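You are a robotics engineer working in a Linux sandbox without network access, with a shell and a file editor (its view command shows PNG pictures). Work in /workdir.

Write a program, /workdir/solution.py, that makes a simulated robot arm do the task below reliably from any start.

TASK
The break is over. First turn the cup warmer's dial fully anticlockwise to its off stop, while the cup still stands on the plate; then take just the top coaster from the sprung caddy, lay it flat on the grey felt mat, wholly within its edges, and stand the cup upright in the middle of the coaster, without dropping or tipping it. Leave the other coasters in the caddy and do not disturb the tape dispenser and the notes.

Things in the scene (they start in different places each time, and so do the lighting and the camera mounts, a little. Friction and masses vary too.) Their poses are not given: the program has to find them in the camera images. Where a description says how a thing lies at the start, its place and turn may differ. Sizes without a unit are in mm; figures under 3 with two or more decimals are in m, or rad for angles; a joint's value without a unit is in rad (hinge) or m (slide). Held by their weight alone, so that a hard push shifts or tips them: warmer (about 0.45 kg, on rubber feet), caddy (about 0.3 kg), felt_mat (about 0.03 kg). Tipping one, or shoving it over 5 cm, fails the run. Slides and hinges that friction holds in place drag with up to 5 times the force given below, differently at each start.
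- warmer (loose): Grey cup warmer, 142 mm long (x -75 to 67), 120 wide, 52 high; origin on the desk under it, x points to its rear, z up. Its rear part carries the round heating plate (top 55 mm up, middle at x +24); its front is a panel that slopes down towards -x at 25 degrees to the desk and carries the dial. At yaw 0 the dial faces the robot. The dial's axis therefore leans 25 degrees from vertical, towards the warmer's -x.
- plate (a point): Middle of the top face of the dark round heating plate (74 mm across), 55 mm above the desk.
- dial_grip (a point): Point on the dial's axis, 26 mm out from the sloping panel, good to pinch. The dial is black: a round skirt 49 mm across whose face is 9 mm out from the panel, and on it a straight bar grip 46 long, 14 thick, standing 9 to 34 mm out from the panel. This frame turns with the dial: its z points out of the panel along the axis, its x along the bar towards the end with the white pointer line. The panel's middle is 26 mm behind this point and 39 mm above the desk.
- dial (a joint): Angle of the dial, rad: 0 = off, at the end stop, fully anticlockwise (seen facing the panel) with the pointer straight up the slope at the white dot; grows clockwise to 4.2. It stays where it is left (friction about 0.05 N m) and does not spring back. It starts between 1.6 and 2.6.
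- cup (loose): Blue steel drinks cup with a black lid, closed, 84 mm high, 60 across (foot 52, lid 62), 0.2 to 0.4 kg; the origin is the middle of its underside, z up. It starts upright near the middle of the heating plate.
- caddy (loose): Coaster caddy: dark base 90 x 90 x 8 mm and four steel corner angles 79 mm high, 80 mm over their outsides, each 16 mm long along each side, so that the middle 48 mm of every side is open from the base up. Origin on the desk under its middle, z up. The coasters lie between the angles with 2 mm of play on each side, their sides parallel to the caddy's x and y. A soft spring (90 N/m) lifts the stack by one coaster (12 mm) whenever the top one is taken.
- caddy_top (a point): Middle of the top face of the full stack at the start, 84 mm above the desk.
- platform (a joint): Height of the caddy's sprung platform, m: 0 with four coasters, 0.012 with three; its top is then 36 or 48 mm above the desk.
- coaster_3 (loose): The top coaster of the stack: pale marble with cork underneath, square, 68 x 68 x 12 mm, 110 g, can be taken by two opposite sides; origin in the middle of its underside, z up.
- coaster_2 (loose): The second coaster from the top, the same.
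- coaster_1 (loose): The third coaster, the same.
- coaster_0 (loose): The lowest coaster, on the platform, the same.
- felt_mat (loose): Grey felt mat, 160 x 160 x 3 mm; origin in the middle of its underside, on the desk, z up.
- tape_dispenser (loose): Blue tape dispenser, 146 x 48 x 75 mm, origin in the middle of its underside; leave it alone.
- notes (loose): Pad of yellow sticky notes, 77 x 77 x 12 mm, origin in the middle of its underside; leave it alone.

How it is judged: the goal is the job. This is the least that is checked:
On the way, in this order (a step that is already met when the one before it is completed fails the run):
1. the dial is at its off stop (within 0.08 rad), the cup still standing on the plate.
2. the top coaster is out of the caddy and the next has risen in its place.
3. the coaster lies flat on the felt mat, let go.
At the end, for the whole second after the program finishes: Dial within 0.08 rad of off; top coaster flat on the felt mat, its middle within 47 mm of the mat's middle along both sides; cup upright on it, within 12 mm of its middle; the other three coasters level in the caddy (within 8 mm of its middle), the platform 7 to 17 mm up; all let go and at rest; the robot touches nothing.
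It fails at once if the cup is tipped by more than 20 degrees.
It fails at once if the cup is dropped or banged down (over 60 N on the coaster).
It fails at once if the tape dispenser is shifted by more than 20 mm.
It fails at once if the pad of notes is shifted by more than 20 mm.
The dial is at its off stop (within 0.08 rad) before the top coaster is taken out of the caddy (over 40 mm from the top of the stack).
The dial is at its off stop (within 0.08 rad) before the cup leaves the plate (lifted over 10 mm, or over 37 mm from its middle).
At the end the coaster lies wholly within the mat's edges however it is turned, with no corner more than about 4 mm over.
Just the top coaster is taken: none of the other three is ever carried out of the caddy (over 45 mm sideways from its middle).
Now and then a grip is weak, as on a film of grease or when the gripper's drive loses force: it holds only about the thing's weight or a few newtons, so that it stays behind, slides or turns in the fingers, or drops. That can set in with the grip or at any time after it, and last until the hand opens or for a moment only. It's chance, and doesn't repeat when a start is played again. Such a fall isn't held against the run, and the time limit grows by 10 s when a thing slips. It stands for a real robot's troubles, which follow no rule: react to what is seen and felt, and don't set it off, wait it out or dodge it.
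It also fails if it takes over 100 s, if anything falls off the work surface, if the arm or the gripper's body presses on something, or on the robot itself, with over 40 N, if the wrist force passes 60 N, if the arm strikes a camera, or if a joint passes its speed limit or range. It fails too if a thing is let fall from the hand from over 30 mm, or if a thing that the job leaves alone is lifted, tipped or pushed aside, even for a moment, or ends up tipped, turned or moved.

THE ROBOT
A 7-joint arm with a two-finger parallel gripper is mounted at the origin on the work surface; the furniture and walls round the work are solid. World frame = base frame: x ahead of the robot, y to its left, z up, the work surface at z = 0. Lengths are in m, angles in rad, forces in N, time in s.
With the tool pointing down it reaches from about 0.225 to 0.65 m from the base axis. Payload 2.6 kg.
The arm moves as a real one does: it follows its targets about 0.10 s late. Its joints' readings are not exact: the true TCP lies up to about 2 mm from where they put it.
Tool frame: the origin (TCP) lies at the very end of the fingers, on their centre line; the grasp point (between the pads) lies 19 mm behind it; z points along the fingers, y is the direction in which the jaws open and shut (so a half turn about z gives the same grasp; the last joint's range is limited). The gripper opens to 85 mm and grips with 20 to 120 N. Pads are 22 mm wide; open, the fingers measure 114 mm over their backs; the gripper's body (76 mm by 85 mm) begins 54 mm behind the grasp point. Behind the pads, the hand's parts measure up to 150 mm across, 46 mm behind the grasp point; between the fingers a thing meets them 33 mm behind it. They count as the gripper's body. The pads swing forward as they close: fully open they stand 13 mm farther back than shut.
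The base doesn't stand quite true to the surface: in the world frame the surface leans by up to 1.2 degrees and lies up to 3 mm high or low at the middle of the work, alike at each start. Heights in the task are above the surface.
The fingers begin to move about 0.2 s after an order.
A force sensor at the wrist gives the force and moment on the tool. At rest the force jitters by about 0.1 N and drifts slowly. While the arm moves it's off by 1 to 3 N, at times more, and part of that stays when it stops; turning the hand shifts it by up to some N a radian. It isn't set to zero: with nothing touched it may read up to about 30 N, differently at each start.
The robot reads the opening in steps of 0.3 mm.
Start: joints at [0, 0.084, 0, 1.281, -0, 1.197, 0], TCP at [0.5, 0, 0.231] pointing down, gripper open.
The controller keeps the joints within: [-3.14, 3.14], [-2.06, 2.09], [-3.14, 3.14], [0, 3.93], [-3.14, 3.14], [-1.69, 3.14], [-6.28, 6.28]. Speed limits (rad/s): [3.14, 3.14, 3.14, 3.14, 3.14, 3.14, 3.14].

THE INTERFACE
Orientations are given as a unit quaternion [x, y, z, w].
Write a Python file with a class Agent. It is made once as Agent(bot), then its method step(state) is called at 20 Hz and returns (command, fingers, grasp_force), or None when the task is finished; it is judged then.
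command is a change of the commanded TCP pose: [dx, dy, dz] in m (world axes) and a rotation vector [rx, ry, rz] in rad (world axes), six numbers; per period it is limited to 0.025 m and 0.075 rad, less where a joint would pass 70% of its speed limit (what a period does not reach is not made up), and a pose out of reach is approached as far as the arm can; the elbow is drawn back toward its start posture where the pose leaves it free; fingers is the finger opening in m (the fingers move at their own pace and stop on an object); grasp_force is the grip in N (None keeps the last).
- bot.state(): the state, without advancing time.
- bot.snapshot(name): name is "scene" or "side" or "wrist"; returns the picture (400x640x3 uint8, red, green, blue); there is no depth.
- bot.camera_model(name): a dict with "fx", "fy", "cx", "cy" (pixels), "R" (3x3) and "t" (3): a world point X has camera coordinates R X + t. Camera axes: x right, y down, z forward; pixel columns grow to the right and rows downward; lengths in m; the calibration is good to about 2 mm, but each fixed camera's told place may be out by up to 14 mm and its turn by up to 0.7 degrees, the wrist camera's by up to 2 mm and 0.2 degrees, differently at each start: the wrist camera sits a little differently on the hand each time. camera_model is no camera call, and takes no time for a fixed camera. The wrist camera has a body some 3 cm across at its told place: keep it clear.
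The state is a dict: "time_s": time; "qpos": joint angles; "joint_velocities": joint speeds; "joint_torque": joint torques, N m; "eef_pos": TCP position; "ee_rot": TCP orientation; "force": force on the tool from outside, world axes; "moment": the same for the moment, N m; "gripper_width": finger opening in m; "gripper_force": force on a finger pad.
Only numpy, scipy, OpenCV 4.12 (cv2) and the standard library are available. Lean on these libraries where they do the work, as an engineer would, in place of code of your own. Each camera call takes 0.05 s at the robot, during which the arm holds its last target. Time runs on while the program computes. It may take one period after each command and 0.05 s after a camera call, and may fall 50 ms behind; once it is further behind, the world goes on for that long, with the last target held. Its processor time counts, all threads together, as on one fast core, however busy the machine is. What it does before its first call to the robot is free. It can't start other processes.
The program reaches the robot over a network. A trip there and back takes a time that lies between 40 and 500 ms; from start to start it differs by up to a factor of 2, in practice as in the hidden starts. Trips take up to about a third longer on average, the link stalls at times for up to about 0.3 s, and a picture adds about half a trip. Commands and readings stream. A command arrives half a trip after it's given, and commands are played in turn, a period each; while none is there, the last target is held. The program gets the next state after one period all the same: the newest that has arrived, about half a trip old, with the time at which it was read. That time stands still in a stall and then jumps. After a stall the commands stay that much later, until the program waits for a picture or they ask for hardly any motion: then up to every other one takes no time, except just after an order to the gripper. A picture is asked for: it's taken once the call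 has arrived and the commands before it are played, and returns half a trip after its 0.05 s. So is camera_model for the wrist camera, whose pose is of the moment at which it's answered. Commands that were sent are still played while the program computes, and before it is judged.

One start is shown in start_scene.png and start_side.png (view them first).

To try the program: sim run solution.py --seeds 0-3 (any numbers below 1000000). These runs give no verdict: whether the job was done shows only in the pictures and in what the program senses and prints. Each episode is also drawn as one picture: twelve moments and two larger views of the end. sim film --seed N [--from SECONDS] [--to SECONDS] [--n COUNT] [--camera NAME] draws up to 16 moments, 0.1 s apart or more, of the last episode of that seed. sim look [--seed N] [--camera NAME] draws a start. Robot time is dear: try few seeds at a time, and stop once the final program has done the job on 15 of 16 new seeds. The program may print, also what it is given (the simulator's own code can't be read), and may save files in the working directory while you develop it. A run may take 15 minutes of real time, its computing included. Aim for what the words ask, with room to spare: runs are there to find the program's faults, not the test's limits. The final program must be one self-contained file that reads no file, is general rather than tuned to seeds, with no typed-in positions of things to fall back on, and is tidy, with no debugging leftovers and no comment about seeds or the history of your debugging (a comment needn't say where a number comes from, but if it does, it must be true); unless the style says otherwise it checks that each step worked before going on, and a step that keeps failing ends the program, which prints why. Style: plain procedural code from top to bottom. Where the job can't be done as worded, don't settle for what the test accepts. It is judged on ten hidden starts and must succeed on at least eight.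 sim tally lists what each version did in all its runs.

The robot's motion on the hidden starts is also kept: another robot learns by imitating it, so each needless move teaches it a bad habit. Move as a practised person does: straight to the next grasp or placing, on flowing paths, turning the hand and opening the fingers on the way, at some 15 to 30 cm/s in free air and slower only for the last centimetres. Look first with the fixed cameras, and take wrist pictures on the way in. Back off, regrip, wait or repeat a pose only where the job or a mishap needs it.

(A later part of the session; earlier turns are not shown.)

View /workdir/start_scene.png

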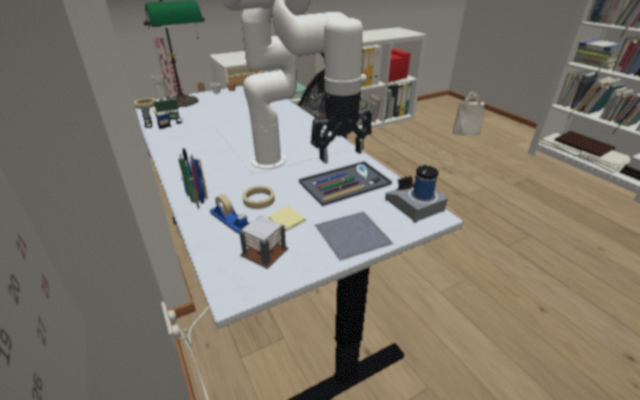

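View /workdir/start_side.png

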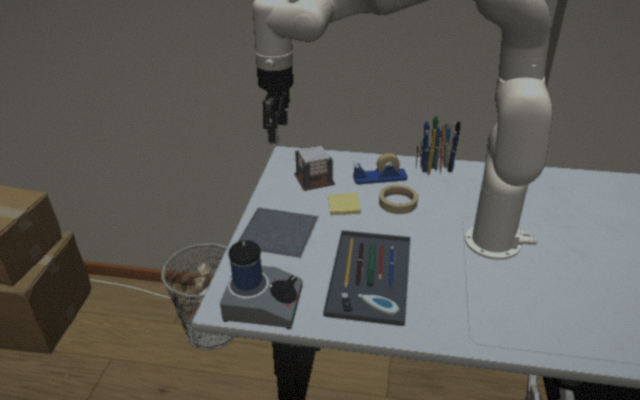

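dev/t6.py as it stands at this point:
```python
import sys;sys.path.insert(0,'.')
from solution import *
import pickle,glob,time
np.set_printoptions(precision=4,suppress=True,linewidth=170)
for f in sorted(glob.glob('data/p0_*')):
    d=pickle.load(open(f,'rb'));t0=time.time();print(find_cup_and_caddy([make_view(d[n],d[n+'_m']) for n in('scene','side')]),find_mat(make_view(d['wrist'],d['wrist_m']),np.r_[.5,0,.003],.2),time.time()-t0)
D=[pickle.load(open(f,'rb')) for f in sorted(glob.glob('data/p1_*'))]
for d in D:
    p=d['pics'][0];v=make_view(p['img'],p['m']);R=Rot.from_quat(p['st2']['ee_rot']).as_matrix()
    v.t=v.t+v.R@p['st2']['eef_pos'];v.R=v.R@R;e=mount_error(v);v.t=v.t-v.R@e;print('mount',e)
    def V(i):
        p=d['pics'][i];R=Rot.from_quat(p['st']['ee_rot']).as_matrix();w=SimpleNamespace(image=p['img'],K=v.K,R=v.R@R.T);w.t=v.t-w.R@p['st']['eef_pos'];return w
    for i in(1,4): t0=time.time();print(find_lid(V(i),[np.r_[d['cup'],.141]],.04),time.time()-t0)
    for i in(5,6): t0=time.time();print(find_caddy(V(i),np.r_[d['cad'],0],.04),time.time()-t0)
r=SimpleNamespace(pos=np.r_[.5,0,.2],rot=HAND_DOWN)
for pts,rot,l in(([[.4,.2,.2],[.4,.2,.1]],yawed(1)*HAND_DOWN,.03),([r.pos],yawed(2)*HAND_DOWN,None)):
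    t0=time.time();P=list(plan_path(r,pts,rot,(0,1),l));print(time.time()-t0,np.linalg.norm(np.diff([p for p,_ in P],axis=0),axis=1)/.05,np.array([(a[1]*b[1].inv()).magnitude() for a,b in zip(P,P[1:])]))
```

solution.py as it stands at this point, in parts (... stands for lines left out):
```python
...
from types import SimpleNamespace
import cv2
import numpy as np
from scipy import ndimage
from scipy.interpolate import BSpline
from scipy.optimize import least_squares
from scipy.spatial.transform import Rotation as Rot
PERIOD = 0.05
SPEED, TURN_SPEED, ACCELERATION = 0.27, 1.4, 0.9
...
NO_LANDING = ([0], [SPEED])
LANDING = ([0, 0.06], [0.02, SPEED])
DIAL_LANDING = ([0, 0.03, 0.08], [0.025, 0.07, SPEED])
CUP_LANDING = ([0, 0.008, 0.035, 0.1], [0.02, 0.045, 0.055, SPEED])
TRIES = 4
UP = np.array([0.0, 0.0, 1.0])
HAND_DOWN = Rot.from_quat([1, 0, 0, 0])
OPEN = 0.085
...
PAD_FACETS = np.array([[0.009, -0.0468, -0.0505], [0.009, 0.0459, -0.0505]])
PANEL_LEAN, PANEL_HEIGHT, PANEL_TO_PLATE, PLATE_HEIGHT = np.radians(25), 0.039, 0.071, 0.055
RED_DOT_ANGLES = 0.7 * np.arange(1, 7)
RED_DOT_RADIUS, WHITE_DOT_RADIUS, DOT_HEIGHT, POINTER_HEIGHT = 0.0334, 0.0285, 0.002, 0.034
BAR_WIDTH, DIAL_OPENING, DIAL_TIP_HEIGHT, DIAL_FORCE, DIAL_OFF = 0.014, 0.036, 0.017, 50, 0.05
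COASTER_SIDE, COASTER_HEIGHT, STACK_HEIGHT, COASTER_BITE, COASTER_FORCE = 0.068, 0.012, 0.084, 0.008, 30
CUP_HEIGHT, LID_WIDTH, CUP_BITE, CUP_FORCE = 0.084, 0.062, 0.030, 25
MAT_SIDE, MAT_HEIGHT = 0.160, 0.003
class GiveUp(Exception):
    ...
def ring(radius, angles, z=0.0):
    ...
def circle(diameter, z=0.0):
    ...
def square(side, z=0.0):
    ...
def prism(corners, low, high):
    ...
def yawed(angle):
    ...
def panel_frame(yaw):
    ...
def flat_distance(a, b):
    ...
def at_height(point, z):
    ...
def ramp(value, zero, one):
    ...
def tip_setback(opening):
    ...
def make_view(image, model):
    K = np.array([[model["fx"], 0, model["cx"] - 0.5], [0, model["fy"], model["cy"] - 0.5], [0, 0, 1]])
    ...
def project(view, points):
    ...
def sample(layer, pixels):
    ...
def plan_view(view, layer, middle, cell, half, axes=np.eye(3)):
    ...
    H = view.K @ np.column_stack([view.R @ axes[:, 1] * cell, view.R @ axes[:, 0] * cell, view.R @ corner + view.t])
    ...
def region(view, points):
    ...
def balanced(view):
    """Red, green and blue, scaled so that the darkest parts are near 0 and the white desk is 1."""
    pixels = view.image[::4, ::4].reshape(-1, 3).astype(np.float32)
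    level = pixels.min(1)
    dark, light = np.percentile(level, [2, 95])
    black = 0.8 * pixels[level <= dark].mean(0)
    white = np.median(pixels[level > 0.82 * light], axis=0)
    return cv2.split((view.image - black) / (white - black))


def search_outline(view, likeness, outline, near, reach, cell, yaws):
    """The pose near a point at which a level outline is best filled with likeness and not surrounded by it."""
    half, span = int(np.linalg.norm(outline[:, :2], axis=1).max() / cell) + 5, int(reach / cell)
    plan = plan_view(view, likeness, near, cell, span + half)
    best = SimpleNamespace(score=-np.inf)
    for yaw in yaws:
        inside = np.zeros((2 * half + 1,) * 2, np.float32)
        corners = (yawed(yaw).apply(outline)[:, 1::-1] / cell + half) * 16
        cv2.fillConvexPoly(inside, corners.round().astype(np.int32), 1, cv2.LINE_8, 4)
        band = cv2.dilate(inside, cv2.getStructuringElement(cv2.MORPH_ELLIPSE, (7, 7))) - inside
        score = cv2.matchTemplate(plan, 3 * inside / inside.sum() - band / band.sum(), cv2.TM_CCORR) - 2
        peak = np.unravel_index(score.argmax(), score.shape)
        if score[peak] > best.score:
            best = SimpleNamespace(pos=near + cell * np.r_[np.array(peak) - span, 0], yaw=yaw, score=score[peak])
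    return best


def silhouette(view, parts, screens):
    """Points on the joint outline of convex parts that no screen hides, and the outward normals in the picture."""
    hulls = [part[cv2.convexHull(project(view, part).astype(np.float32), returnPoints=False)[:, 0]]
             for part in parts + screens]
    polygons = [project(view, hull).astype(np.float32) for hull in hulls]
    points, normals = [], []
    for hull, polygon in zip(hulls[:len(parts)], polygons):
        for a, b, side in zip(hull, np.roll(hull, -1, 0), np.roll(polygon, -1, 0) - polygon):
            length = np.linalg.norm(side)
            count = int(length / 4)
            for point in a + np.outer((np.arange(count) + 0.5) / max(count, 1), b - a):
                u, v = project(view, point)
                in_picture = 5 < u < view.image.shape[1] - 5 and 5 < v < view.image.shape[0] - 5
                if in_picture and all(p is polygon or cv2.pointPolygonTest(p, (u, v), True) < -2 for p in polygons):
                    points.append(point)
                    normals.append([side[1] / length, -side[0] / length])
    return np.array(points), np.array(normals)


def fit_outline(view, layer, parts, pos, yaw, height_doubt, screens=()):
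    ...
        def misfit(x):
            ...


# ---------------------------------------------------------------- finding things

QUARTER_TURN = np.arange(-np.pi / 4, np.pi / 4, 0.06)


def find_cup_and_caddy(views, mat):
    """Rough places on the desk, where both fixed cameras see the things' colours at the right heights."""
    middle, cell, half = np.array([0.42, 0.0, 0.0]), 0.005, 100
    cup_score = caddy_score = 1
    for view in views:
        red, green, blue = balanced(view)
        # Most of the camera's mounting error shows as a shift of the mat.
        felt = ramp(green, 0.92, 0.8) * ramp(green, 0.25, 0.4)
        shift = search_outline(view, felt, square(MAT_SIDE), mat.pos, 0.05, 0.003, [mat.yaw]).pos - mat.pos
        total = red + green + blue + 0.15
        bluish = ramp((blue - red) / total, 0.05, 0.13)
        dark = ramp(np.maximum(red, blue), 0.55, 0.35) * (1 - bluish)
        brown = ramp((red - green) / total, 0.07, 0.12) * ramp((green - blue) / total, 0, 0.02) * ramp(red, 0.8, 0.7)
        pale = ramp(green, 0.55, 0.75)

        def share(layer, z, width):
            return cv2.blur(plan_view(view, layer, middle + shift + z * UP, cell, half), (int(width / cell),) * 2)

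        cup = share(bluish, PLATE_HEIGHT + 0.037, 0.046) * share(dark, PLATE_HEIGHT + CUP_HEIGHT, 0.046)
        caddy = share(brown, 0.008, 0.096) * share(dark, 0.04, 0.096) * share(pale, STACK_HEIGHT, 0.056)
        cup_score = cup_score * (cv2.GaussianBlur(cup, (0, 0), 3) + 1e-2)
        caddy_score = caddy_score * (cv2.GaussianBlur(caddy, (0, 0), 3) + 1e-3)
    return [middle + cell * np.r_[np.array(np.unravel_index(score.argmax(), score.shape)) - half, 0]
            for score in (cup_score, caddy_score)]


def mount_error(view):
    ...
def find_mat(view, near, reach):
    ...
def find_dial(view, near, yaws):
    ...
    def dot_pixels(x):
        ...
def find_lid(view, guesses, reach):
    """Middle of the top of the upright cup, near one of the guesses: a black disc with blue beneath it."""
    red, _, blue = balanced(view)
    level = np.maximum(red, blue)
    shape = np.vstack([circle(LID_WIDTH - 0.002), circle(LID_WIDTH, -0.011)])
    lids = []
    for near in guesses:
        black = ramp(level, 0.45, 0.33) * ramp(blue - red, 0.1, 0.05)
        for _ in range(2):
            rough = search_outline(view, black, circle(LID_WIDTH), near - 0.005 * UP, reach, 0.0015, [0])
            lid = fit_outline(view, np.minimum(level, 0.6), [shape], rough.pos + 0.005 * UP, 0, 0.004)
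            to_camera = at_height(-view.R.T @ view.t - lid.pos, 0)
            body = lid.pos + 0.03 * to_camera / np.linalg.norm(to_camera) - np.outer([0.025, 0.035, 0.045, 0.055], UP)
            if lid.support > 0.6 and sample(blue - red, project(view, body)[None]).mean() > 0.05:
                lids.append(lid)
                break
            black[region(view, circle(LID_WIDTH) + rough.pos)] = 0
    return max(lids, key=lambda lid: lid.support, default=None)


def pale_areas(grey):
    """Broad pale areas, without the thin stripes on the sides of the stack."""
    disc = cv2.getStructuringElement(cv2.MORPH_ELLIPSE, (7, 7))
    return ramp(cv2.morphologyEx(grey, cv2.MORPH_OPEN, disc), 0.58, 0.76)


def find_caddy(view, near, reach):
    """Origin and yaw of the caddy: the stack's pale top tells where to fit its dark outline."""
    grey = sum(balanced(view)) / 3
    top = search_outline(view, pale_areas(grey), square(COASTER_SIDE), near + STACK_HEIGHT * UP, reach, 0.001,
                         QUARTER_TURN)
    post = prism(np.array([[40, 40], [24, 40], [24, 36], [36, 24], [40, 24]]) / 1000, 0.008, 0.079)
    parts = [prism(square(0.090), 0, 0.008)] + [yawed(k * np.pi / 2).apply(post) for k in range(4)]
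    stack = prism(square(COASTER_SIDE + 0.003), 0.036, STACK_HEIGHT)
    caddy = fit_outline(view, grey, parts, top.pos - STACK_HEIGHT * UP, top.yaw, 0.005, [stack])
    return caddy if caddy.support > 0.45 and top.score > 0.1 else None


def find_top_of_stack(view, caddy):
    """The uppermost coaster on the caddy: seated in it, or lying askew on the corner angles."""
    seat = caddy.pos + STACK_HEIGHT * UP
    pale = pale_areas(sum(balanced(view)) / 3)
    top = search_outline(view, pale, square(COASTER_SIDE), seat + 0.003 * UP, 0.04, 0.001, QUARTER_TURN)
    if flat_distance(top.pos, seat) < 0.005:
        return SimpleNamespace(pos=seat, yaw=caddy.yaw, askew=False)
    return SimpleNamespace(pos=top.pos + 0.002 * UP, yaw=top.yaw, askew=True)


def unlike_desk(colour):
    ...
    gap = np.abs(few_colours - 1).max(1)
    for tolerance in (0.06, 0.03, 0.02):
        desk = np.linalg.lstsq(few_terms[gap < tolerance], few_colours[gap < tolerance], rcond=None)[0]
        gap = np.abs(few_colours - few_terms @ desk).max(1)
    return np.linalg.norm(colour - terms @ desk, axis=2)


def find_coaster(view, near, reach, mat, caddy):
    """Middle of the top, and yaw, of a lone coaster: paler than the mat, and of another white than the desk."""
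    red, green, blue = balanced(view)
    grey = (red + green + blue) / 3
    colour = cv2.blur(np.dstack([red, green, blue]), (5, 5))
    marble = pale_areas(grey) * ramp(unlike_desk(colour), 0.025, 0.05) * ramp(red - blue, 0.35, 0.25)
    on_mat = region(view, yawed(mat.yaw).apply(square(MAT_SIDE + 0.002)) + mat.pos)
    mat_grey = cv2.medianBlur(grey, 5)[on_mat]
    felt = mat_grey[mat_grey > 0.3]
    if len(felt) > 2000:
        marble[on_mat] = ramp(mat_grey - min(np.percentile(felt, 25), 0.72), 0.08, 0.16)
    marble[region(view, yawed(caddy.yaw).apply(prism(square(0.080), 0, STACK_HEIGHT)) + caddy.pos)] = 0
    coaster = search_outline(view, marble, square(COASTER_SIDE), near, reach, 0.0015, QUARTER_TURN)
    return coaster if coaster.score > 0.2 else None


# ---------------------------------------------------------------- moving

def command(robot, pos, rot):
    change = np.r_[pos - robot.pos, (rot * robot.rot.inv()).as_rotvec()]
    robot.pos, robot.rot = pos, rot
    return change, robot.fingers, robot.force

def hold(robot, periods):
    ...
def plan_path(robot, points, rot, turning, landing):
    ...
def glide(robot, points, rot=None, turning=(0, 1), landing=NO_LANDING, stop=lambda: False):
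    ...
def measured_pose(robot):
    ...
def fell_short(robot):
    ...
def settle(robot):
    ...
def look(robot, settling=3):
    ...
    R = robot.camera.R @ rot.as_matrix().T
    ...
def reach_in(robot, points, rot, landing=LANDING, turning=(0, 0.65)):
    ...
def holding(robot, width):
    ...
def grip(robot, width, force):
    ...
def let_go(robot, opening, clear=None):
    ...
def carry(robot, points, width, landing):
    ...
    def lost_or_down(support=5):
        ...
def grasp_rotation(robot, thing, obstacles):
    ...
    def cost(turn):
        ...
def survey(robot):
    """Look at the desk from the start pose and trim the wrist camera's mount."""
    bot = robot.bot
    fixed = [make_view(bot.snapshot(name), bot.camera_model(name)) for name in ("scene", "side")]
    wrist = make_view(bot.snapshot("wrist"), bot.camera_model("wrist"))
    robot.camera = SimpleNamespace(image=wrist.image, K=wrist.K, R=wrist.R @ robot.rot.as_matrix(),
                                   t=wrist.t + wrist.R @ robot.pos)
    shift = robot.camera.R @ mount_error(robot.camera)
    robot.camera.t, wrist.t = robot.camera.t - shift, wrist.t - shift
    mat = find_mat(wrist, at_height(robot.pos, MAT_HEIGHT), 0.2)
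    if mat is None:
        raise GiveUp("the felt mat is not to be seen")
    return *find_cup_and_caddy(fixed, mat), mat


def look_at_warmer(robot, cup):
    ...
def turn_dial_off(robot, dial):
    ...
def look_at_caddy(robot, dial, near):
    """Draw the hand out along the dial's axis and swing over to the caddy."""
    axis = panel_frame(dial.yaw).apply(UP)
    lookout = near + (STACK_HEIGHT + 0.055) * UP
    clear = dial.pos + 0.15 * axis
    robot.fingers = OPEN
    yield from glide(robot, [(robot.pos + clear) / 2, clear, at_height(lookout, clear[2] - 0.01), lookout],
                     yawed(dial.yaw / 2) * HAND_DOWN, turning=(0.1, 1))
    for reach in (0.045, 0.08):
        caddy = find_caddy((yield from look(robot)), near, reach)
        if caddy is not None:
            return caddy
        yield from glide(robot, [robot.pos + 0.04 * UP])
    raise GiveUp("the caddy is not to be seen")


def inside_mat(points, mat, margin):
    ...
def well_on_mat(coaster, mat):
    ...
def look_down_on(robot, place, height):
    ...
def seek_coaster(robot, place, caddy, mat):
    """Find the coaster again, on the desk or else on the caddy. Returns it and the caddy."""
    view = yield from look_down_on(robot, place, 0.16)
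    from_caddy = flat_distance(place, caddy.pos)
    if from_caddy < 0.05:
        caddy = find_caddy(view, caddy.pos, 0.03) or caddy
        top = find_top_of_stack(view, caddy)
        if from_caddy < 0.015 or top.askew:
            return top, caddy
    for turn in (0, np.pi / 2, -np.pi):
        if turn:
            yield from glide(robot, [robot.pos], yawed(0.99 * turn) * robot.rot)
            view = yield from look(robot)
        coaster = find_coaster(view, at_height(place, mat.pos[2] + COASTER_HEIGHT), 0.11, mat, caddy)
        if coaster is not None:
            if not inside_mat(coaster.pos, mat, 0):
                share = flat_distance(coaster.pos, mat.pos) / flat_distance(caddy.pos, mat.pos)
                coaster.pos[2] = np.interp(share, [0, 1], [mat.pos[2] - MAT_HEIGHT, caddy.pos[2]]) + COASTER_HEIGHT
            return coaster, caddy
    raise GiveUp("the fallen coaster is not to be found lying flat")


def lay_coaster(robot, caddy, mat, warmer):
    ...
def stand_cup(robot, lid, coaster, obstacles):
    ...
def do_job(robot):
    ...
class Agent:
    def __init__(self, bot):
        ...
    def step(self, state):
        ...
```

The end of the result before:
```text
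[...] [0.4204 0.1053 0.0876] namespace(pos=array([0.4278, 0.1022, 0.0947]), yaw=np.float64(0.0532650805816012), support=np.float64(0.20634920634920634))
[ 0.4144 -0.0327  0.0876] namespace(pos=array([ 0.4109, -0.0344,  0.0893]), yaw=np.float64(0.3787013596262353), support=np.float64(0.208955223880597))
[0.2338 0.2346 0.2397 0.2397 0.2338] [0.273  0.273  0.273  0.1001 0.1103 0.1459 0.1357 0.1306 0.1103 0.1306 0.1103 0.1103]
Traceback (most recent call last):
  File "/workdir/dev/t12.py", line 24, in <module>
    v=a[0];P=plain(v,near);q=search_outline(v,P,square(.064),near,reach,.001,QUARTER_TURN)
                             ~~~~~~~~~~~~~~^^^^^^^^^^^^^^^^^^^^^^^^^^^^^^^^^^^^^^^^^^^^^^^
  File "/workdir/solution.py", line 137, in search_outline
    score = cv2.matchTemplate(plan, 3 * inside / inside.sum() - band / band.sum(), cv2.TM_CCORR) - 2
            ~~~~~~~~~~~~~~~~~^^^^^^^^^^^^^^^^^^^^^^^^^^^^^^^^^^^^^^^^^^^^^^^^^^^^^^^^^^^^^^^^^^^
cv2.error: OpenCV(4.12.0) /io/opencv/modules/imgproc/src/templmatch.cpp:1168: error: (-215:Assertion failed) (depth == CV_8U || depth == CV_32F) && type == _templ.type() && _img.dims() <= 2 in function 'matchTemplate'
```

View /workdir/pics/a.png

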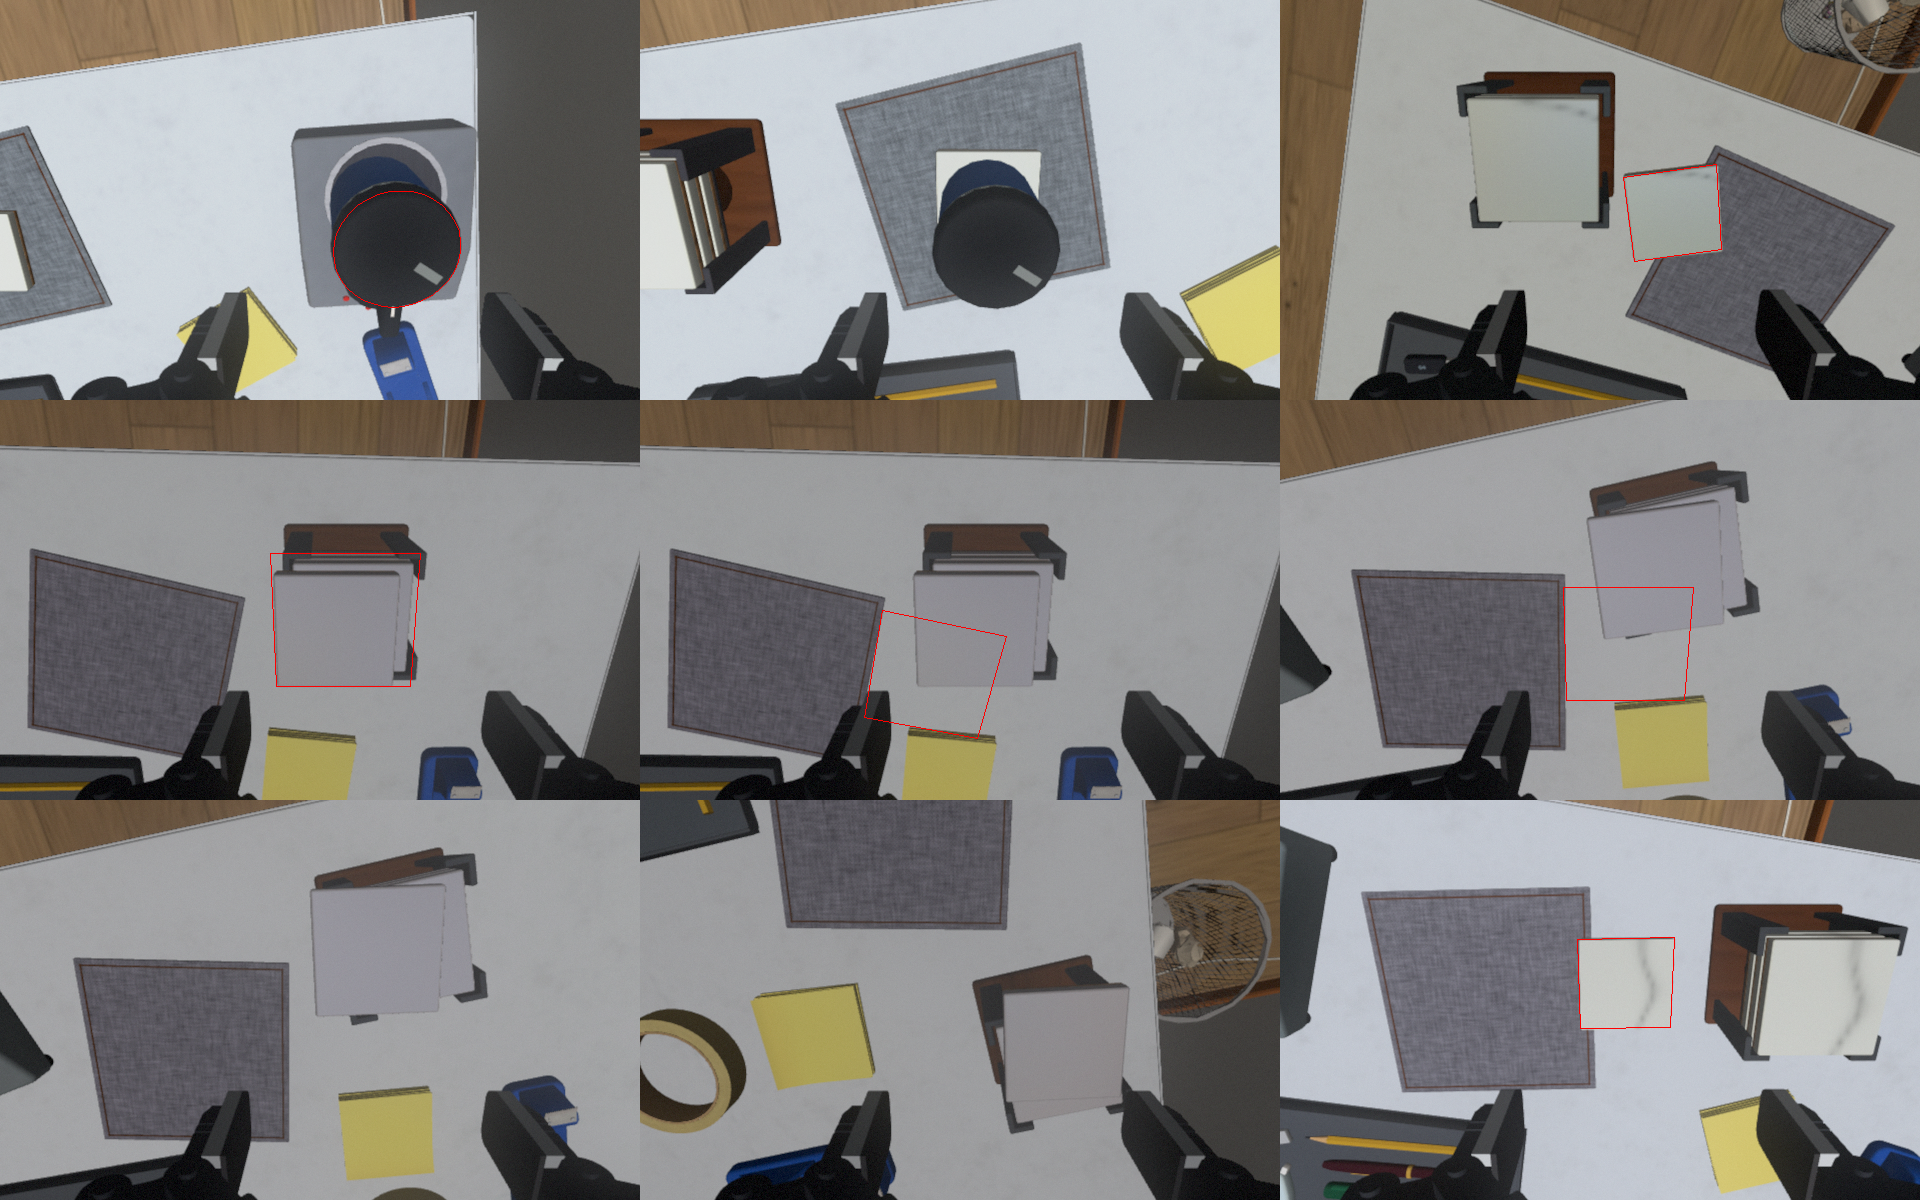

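```bash
cd /workdir; sed -i 's/plan = plan_view(view, likeness, near/plan = plan_view(view, likeness.astype(np.float32), near/' solution.py; sed -i 's/^def plain/bl=ramp(np.maximum(r,b),.45,.33)*ramp(b-r,.1,.05);print((b-r)[200:290:10,350],bl[200:290:10,350],c[1][1:],find_lid(v,c[1][1],.02));cv2.imwrite("pics\/b.png",bl*255)\ndef plain/' dev/t12.py; python3 dev/t12.py
```

View /workdir/pics/a.png

View /workdir/pics/b.png

```text
[ 0.4189 -0.0327  0.0996] namespace(pos=array([ 0.4198, -0.0285,  0.1034]), yaw=np.float64(0.1117512897115683), support=np.float64(0.1875))
[0.4294 0.1053 0.0996] namespace(pos=array([0.43  , 0.1011, 0.0979]), yaw=np.float64(-0.09422289209451719), support=np.float64(0.20967741935483872))
[0.4204 0.1053 0.0876] namespace(pos=array([0.4278, 0.1022, 0.0947]), yaw=np.float64(0.0532650805816012), support=np.float64(0.20634920634920634))
[ 0.4144 -0.0327  0.0876] namespace(pos=array([ 0.4109, -0.0344,  0.0893]), yaw=np.float64(0.3787013596262353), support=np.float64(0.208955223880597))
[0.2338 0.2346 0.2397 0.2397 0.2338] [0.273  0.273  0.273  0.1001 0.1103 0.1459 0.1357 0.1306 0.1103 0.1306 0.1103 0.1103]
[0.0846 0.1058 0.0957 0.094  0.0855 0.1058 0.0931 0.1067 0.0923] [0.3072 0.     0.0869 0.1208 0.2903 0.     0.1378 0.     0.1546] ([array([0.4834, 0.0363, 0.0996]), array([0.4834, 0.0363, 0.0876])], 0.07) namespace(pos=array([0.483 , 0.036 , 0.0974]), yaw=np.float64(0.05947731695344281), support=np.float64(0.8947368421052632))
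3502.pkl | cadd 0.37 0.7
4801.pkl | cadd 0.45 1.8
7194.pkl | cadd 0.36 0.9 | coas 0.36 0.7
8079.pkl | cadd 0.68 2.8 | coas 0.58 1.4
9277.pkl | cadd 0.37 2.3 | coas 0.48 2.1
0233.pkl | cadd 0.32 1.9 | coas 0.37 1.1
6433.pkl | cadd 0.19 1.5 | coas 0.14 2.1
7144.pkl | cadd 0.87 2.2 | coas 0.77 1.4
9506.pkl | cadd 0.76 0.6 | coas 0.46 - | coas 0.46 - | coas 0.46 -
3984.pkl | cadd 0.29 0.6 | coas 0.34 68.5 | coas 0.28 1.0
0275.pkl | cadd 0.88 1.2 | coas 0.77 0.5
0036.pkl | cadd 0.63 1.5 | coas 0.63 1.1
8097.pkl | cadd 0.88 1.3 | cadd 0.77 0.7 | top_ 0.69 - | coas 0.77 1.0
4259.pkl | cadd 0.69 2.4 | coas 0.64 0.7 | coas 0.60 0.7
8683.pkl | cadd 0.76 0.6 | cadd 0.84 9.3 | top_ 0.75 - | cadd 0.64 - | top_ 0.71 - | coas 0.44 - | coas 0.46 - | coas 0.45 -
[ WARN:0@0.564] global loadsave.cpp:1063 imwrite_ Unsupported depth image for selected encoder is fallbacked to CV_8U.
```

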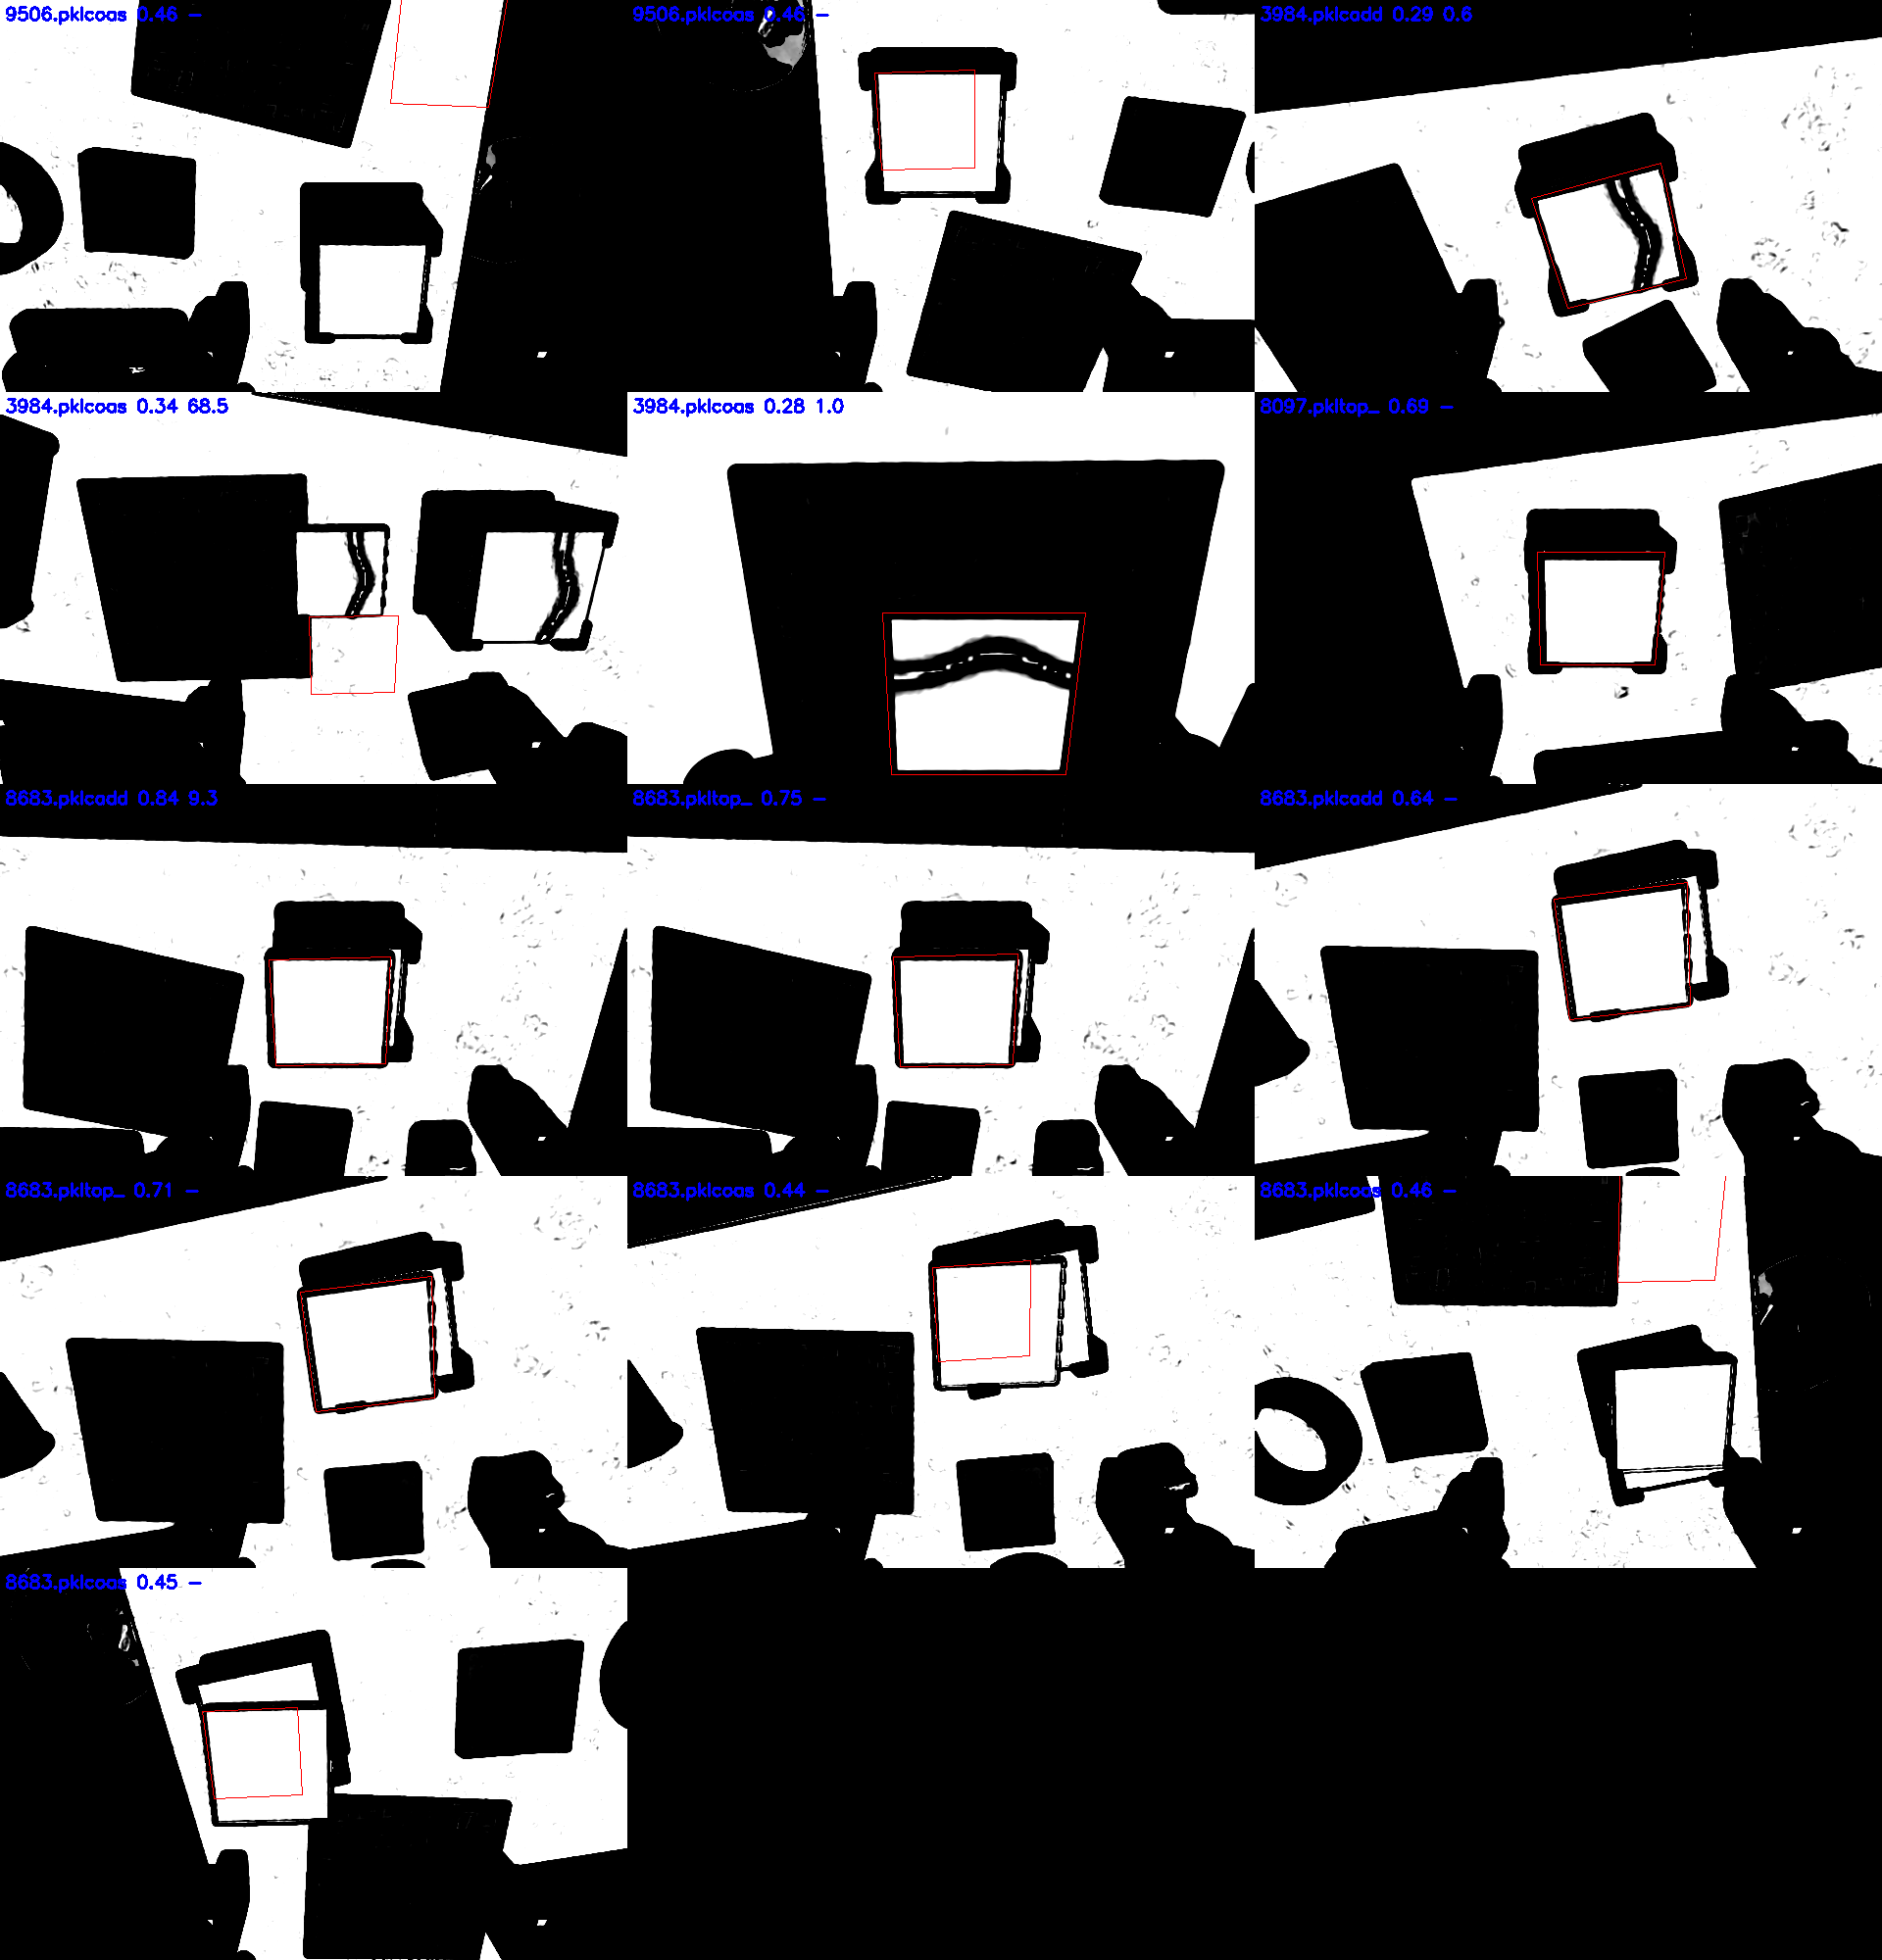

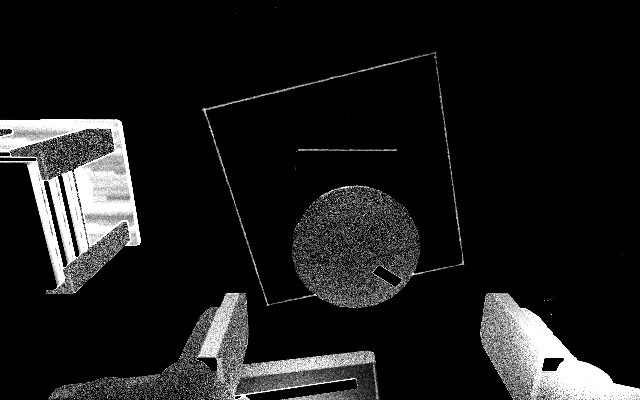

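```bash
cd /workdir; python3 - <<'E'
s=open('solution.py').read()
def rep(a,b):
    global s
    assert s.count(a)==1,(s.count(a),a); s=s.replace(a,b)
def span(a,b,new):
    global s
    i=s.index(a);j=s.index(b,i);s=s[:i]+new+s[j:]
span('    level = pixels.min(1)','def silhouette','''    black = 0.8 * np.percentile(pixels.max(1), 1)
    white = np.median(pixels[pixels.min(1) > 0.82 * np.percentile(pixels.min(1), 95)], axis=0)
    return cv2.split(((view.image - black) / (white - black)).astype(np.float32))


def search_outline(view, filling, outline, near, reach, cell, yaws, border=None):
    """The pose near a point at which a level outline best holds filling and is ringed by border; 1 is a full score."""
    half, span = int(np.linalg.norm(outline[:, :2], axis=1).max() / cell) + 5, int(reach / cell)
    layers = np.dstack([filling, 1 - filling if border is None else border]).astype(np.float32)
    plan = plan_view(view, layers, near, cell, span + half)
    best = SimpleNamespace(score=-np.inf)
    for yaw in yaws:
        inside = np.zeros((2 * half + 1,) * 2, np.float32)
        corners = (yawed(yaw).apply(outline)[:, 1::-1] / cell + half) * 16
        cv2.fillConvexPoly(inside, corners.round().astype(np.int32), 1, cv2.LINE_8, 4)
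        band = cv2.dilate(inside, cv2.getStructuringElement(cv2.MORPH_ELLIPSE, (5, 5))) - inside
        score = cv2.matchTemplate(plan, np.dstack([3 * inside / inside.sum(), band / band.sum()]), cv2.TM_CCORR) - 3
        peak = np.unravel_index(score.argmax(), score.shape)
        if score[peak] > best.score:
            best = SimpleNamespace(pos=near + cell * np.r_[np.array(peak) - span, 0], yaw=yaw, score=score[peak])
    return best


''')
rep('''    level = np.maximum(red, blue)
    shape''','''    level = np.maximum(red, blue)
    bluish = cv2.blur((blue - red) / (np.abs(blue + red) + 0.1), (3, 3))
    shape''')
rep("ramp(level, 0.45, 0.33) * ramp(blue - red, 0.1, 0.05)","ramp(level, 0.45, 0.33) * ramp(bluish, 0.25, 0.15)")
rep("sample(blue - red, project(view, body)[None]).mean() > 0.05","sample(bluish, project(view, body)[None]).mean() > 0.15")
span('def pale_areas','# ---------------------------------------------------------------- moving','''def find_coaster(view, near, reach, hidden=None):
    """Middle of the top, and yaw, of a coaster at near's height: a pale square with an edge all round it."""
    blur = 0.0008 * view.K[0, 0] / (view.R @ near + view.t)[2]
    colour = cv2.GaussianBlur(np.dstack(balanced(view)), (0, 0), blur)
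    slope = np.sqrt((cv2.Sobel(colour, -1, 1, 0) ** 2 + cv2.Sobel(colour, -1, 0, 1) ** 2).mean(2)) * blur / 8
    pale = ramp(colour.min(2), 0.5, 0.65)
    plain = pale * ramp(slope, 0.010, 0.005)
    filling = 0.8 * pale + 0.2 * plain
    if hidden is not None:
        filling[region(view, hidden)] = 0
    return search_outline(view, filling, square(COASTER_SIDE - 0.004), near, reach, 0.001, QUARTER_TURN, 1 - plain)


def find_caddy(view, near, reach):
    """Origin and yaw of the caddy: the top coaster tells where to fit the caddy's dark outline."""
    top = find_coaster(view, near + STACK_HEIGHT * UP, reach)
    post = prism(np.array([[40, 40], [24, 40], [24, 36], [36, 24], [40, 24]]) / 1000, 0.008, 0.079)
    parts = [prism(square(0.090), 0, 0.008)] + [yawed(k * np.pi / 2).apply(post) for k in range(4)]
    stack = prism(square(COASTER_SIDE + 0.003), 0.036, STACK_HEIGHT)
    caddy = fit_outline(view, sum(balanced(view)) / 3, parts, top.pos - STACK_HEIGHT * UP, top.yaw, 0.005, [stack])
    return caddy if caddy.support > 0.6 else None


''')
open('solution.py','w').write(s)
E
cat > dev/t13.py <<'E'
import sys;sys.path.insert(0,'.')
import solution as S
from solution import *
import pickle,glob,time
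np.set_printoptions(precision=3,suppress=True,linewidth=200)
for f in sorted(glob.glob('data/r_*')):
    L=pickle.load(open(f,'rb'));o=[];cad=None
    for n,a,r,t in L['calls']:
        t0=time.time()
        if n=='find_mat': mat=r
        if n=='find_cup_and_caddy':
            q=find_cup_and_caddy(a[0],mat) if len(a)>1 else None;lid=[c[2] for c in L['calls'] if c[0]=='find_lid'][0];cd=[c[2] for c in L['calls'] if c[0]=='find_caddy'][0]
            if q: o.append('coarse %d %d'%(flat_distance(q[0],lid.pos)*1e3,flat_distance(q[1],cd.pos)*1e3))
        if n in('find_lid','find_caddy','find_mat'):
            q=getattr(S,n)(*a)
            o.append(n[5:]+(' None(%s)'%(r is None) if q is None else ' new' if r is None else ' %.1f %.2f'%(np.linalg.norm(q.pos-r.pos)*1e3,q.support)))
            if n=='find_caddy' and cad is None: cad=r;o[-1]+=' %dms'%((time.time()-t0)*1e3);top=find_coaster(a[0],cad.pos+.087*UP,.04);o[-1]+=' top %.2f %.1f'%(top.score,flat_distance(top.pos,cad.pos)*1e3)
        if n=='find_top_of_stack': top=find_coaster(a[0],cad.pos+.087*UP,.04);o.append('top %.2f %.1f'%(top.score,flat_distance(top.pos,cad.pos)*1e3))
        if n=='find_coaster' and len(a)==5:
            q=find_coaster(*a[:3],yawed(cad.yaw).apply(prism(square(0.080), 0, STACK_HEIGHT)) + cad.pos);o.append('coaster %.2f %s %dms'%(q.score,r and '%.1f'%(flat_distance(q.pos,r.pos)*1e3),(time.time()-t0)*1e3))
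    print(f[-8:],*o,sep=' | ')
E
python3 dev/t13.py; python3 dev/t6.py 2>&1 | tail -3; sed -i "s/print(find_cup_and_caddy.*,find_mat(/print(find_mat(/" dev/t6.py;  python3 dev/t6.py | head -26 | cut -c1-150
```

```text
3502.pkl | mat 0.0 1.00 | caddy 0.1 1.00 129ms top 0.87 1.0 | lid 0.2 0.83 | lid 0.0 0.91
4801.pkl | mat 0.0 1.00 | caddy 0.0 1.00 124ms top 0.85 1.4 | lid 0.2 0.80 | lid 0.0 0.95
7194.pkl | mat 0.0 1.00 | lid 0.1 0.96 | caddy 0.0 1.00 124ms top 0.86 1.0 | coaster 0.87 0.7 84ms | lid 0.1 0.91
8079.pkl | mat 0.0 1.00 | lid 0.3 1.00 | caddy 0.0 1.00 128ms top 0.91 1.0 | coaster 0.92 1.4 85ms | lid 0.1 0.87
9277.pkl | mat 0.0 1.00 | lid 0.1 0.97 | caddy 0.0 0.86 119ms top 0.88 1.0 | coaster 0.90 1.6 82ms | lid 0.0 0.87
0233.pkl | mat 0.1 1.00 | lid 0.1 0.99 | caddy 0.0 0.93 120ms top 0.85 1.4 | coaster 0.87 1.1 79ms | lid 0.0 0.89
6433.pkl | mat 0.0 1.00 | lid 0.0 0.97 | caddy 0.1 0.99 117ms top 0.81 2.0 | coaster 0.83 0.5 83ms | lid 0.1 0.91
7144.pkl | mat 0.0 0.98 | lid 0.0 0.97 | caddy 0.0 1.00 117ms top 0.95 1.0 | coaster 0.95 0.0 78ms | lid 0.1 0.86
9506.pkl | mat 0.0 1.00 | coarse 2 5 | lid 0.0 0.96 | caddy 0.0 0.98 117ms top 0.94 1.0 | coaster 0.38 None 164ms | coaster 0.38 None 156ms | coaster 0.42 None 159ms
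3984.pkl | mat 0.1 1.00 | coarse 4 9 | lid 0.1 0.94 | caddy 0.0 0.99 126ms top 0.84 2.0 | coaster 0.81 0.5 165ms | coaster 0.86 1.0 81ms | lid 0.2 0.86
0275.pkl | mat 0.0 1.00 | coarse 11 2 | lid 0.0 0.96 | caddy 0.0 0.97 116ms top 0.93 2.0 | coaster 0.95 1.5 78ms | lid None(False) | lid None(False) | lid None(False) | lid None(False)
0036.pkl | mat 0.0 1.00 | coarse 1 9 | lid 0.2 0.97 | caddy 0.0 0.98 123ms top 0.92 1.4 | coaster 0.92 1.1 80ms | lid None(True)
8097.pkl | mat 0.0 1.00 | coarse 11 2 | lid 0.0 0.97 | caddy 0.0 0.97 116ms top 0.93 2.0 | caddy 0.0 1.00 | top 0.94 1.4 | coaster 0.95 1.0 80ms | lid 0.1 0.76 | lid new
4259.pkl | mat 0.0 1.00 | coarse 9 4 | lid 0.2 0.99 | caddy 0.0 0.98 113ms top 0.91 1.0 | coaster 0.93 0.7 151ms | coaster 0.92 0.7 77ms | lid 0.1 0.91
8683.pkl | mat 0.0 1.00 | coarse 2 5 | lid 0.0 0.96 | caddy 0.0 0.98 118ms top 0.94 1.0 | caddy 0.0 0.65 | top 0.92 12.2 | caddy None(True) | top 0.90 14.6 | coaster 0.45 None 156ms | coaster 0.38 None 162ms | coaster 0.40 None 151ms
    d=pickle.load(open(f,'rb'));t0=time.time();print(find_cup_and_caddy([make_view(d[n],d[n+'_m']) for n in('scene','side')]),find_mat(make_view(d['wrist'],d['wrist_m']),np.r_[.5,0,.003],.2),time.time()-t0)
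                                                     ~~~~~~~~~~~~~~~~~~^^^^^^^^^^^^^^^^^^^^^^^^^^^^^^^^^^^^^^^^^^^^^^^^^^^^^^
TypeError: find_cup_and_caddy() missing 1 required positional argument: 'mat'
namespace(pos=array([0.4424, 0.0569, 0.0033]), yaw=np.float64(-0.16854319516669566), support=np.float64(1.0)) 0.11299633979797363
namespace(pos=array([0.4484, 0.0348, 0.004 ]), yaw=np.float64(0.027590543140342358), support=np.float64(1.0)) 0.10695767402648926
namespace(pos=array([0.4748, 0.0411, 0.0044]), yaw=np.float64(-0.23981197085581715), support=np.float64(1.0)) 0.10757875442504883
namespace(pos=array([0.5111, 0.0131, 0.0049]), yaw=np.float64(0.015605368851314614), support=np.float64(1.0)) 0.10510897636413574
namespace(pos=array([ 0.4985, -0.0417,  0.0017]), yaw=np.float64(-0.12771361265122302), support=np.float64(1.0)) 0.10513091087341309
namespace(pos=array([0.4698, 0.0699, 0.0018]), yaw=np.float64(-0.0008952209930487032), support=np.float64(1.0)) 0.1047358512878418
mount [-0.0015 -0.0005 -0.0009]
namespace(pos=array([0.5441, 0.1322, 0.1405]), yaw=np.float64(0.009943328530180406), support=np.float64(0.9871794871794872)) 0.024374723434448242
namespace(pos=array([0.5428, 0.1302, 0.1411]), yaw=np.float64(-0.03739546871230927), support=np.float64(0.8648648648648649)) 0.022130966186523438
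namespace(pos=array([ 0.473 , -0.2566, -0.0031]), yaw=np.float64(-0.3966928417611283), support=np.float64(0.968421052631579)) 0.11461973190307617
namespace(pos=array([ 0.4734, -0.2571, -0.0026]), yaw=np.float64(-0.3981425339184485), support=np.float64(0.9823008849557522)) 0.11812567710876465
mount [-0.0003 -0.0001  0.0008]
namespace(pos=array([ 0.5463, -0.2041,  0.1368]), yaw=np.float64(-0.05077170911047399), support=np.float64(0.9487179487179487)) 0.02412104606628418
namespace(pos=array([ 0.5437, -0.2065,  0.1373]), yaw=np.float64(0.020930047337728123), support=np.float64(0.7567567567567568)) 0.02326512336730957
namespace(pos=array([0.4961, 0.2759, 0.0026]), yaw=np.float64(0.16363771506249908), support=np.float64(1.0)) 0.11542081832885742
namespace(pos=array([0.4959, 0.2762, 0.003 ]), yaw=np.float64(0.16369540484658615), support=np.float64(0.9655172413793104)) 0.1239628791809082
mount [-0.0005  0.     -0.0016]
namespace(pos=array([ 0.508 , -0.1689,  0.1367]), yaw=np.float64(-0.06670059680671529), support=np.float64(0.9743589743589743)) 0.024976491928100586
namespace(pos=array([ 0.5057, -0.1712,  0.1369]), yaw=np.float64(0.026913768270513914), support=np.float64(0.8513513513513513)) 0.026268482208251953
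namespace(pos=array([0.4757, 0.272 , 0.0031]), yaw=np.float64(-0.0115904880687416), support=np.float64(0.9887640449438202)) 0.12314677238464355
namespace(pos=array([0.4756, 0.2722, 0.0033]), yaw=np.float64(-0.011801385390109333), support=np.float64(0.9487179487179487)) 0.1190023422241211
mount [-0.0002 -0.0006  0.0015]
namespace(pos=array([0.5075, 0.244 , 0.1417]), yaw=np.float64(-0.011603237836393127), support=np.float64(0.9743589743589743)) 0.023539304733276367
namespace(pos=array([0.5062, 0.2419, 0.141 ]), yaw=np.float64(-0.03502737466164434), support=np.float64(0.8243243243243243)) 0.02422785758972168
namespace(pos=array([ 0.4911, -0.2844, -0.0031]), yaw=np.float64(-0.33292280025538634), support=np.float64(0.9791666666666666)) 0.12609338760375977
namespace(pos=array([ 0.4915, -0.2851, -0.0028]), yaw=np.float64(-0.33409990292024194), support=np.float64(0.9557522123893806)) 0.12332963943481445
Traceback (most recent call last):
  File "/workdir/dev/t6.py", line 17, in <module>
    t0=time.time();P=list(plan_path(r,pts,rot,(0,1),l));print(time.time()-t0,np.linalg.norm(np.diff([p for p,_ in P],axis=0),axis=1)/.05,np.array([(a[1]*b[1].inv()).magnitude() for a,b in zip(P,P[1:])]))
                          ~~~~~~~~~^^^^^^^^^^^^^^^^^^^
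  File "/workdir/solution.py", line 376, in plan_path
    limit = np.minimum(np.sqrt(ACCELERATION / (bend + 1e-6)), np.interp(length[-1] - length[1:], *landing))
                                                              ~~~~~~~~~^^^^^^^^^^^^^^^^^^^^^^^^^^^^^^^^^^^
TypeError: Value after * must be an iterable, not float
```

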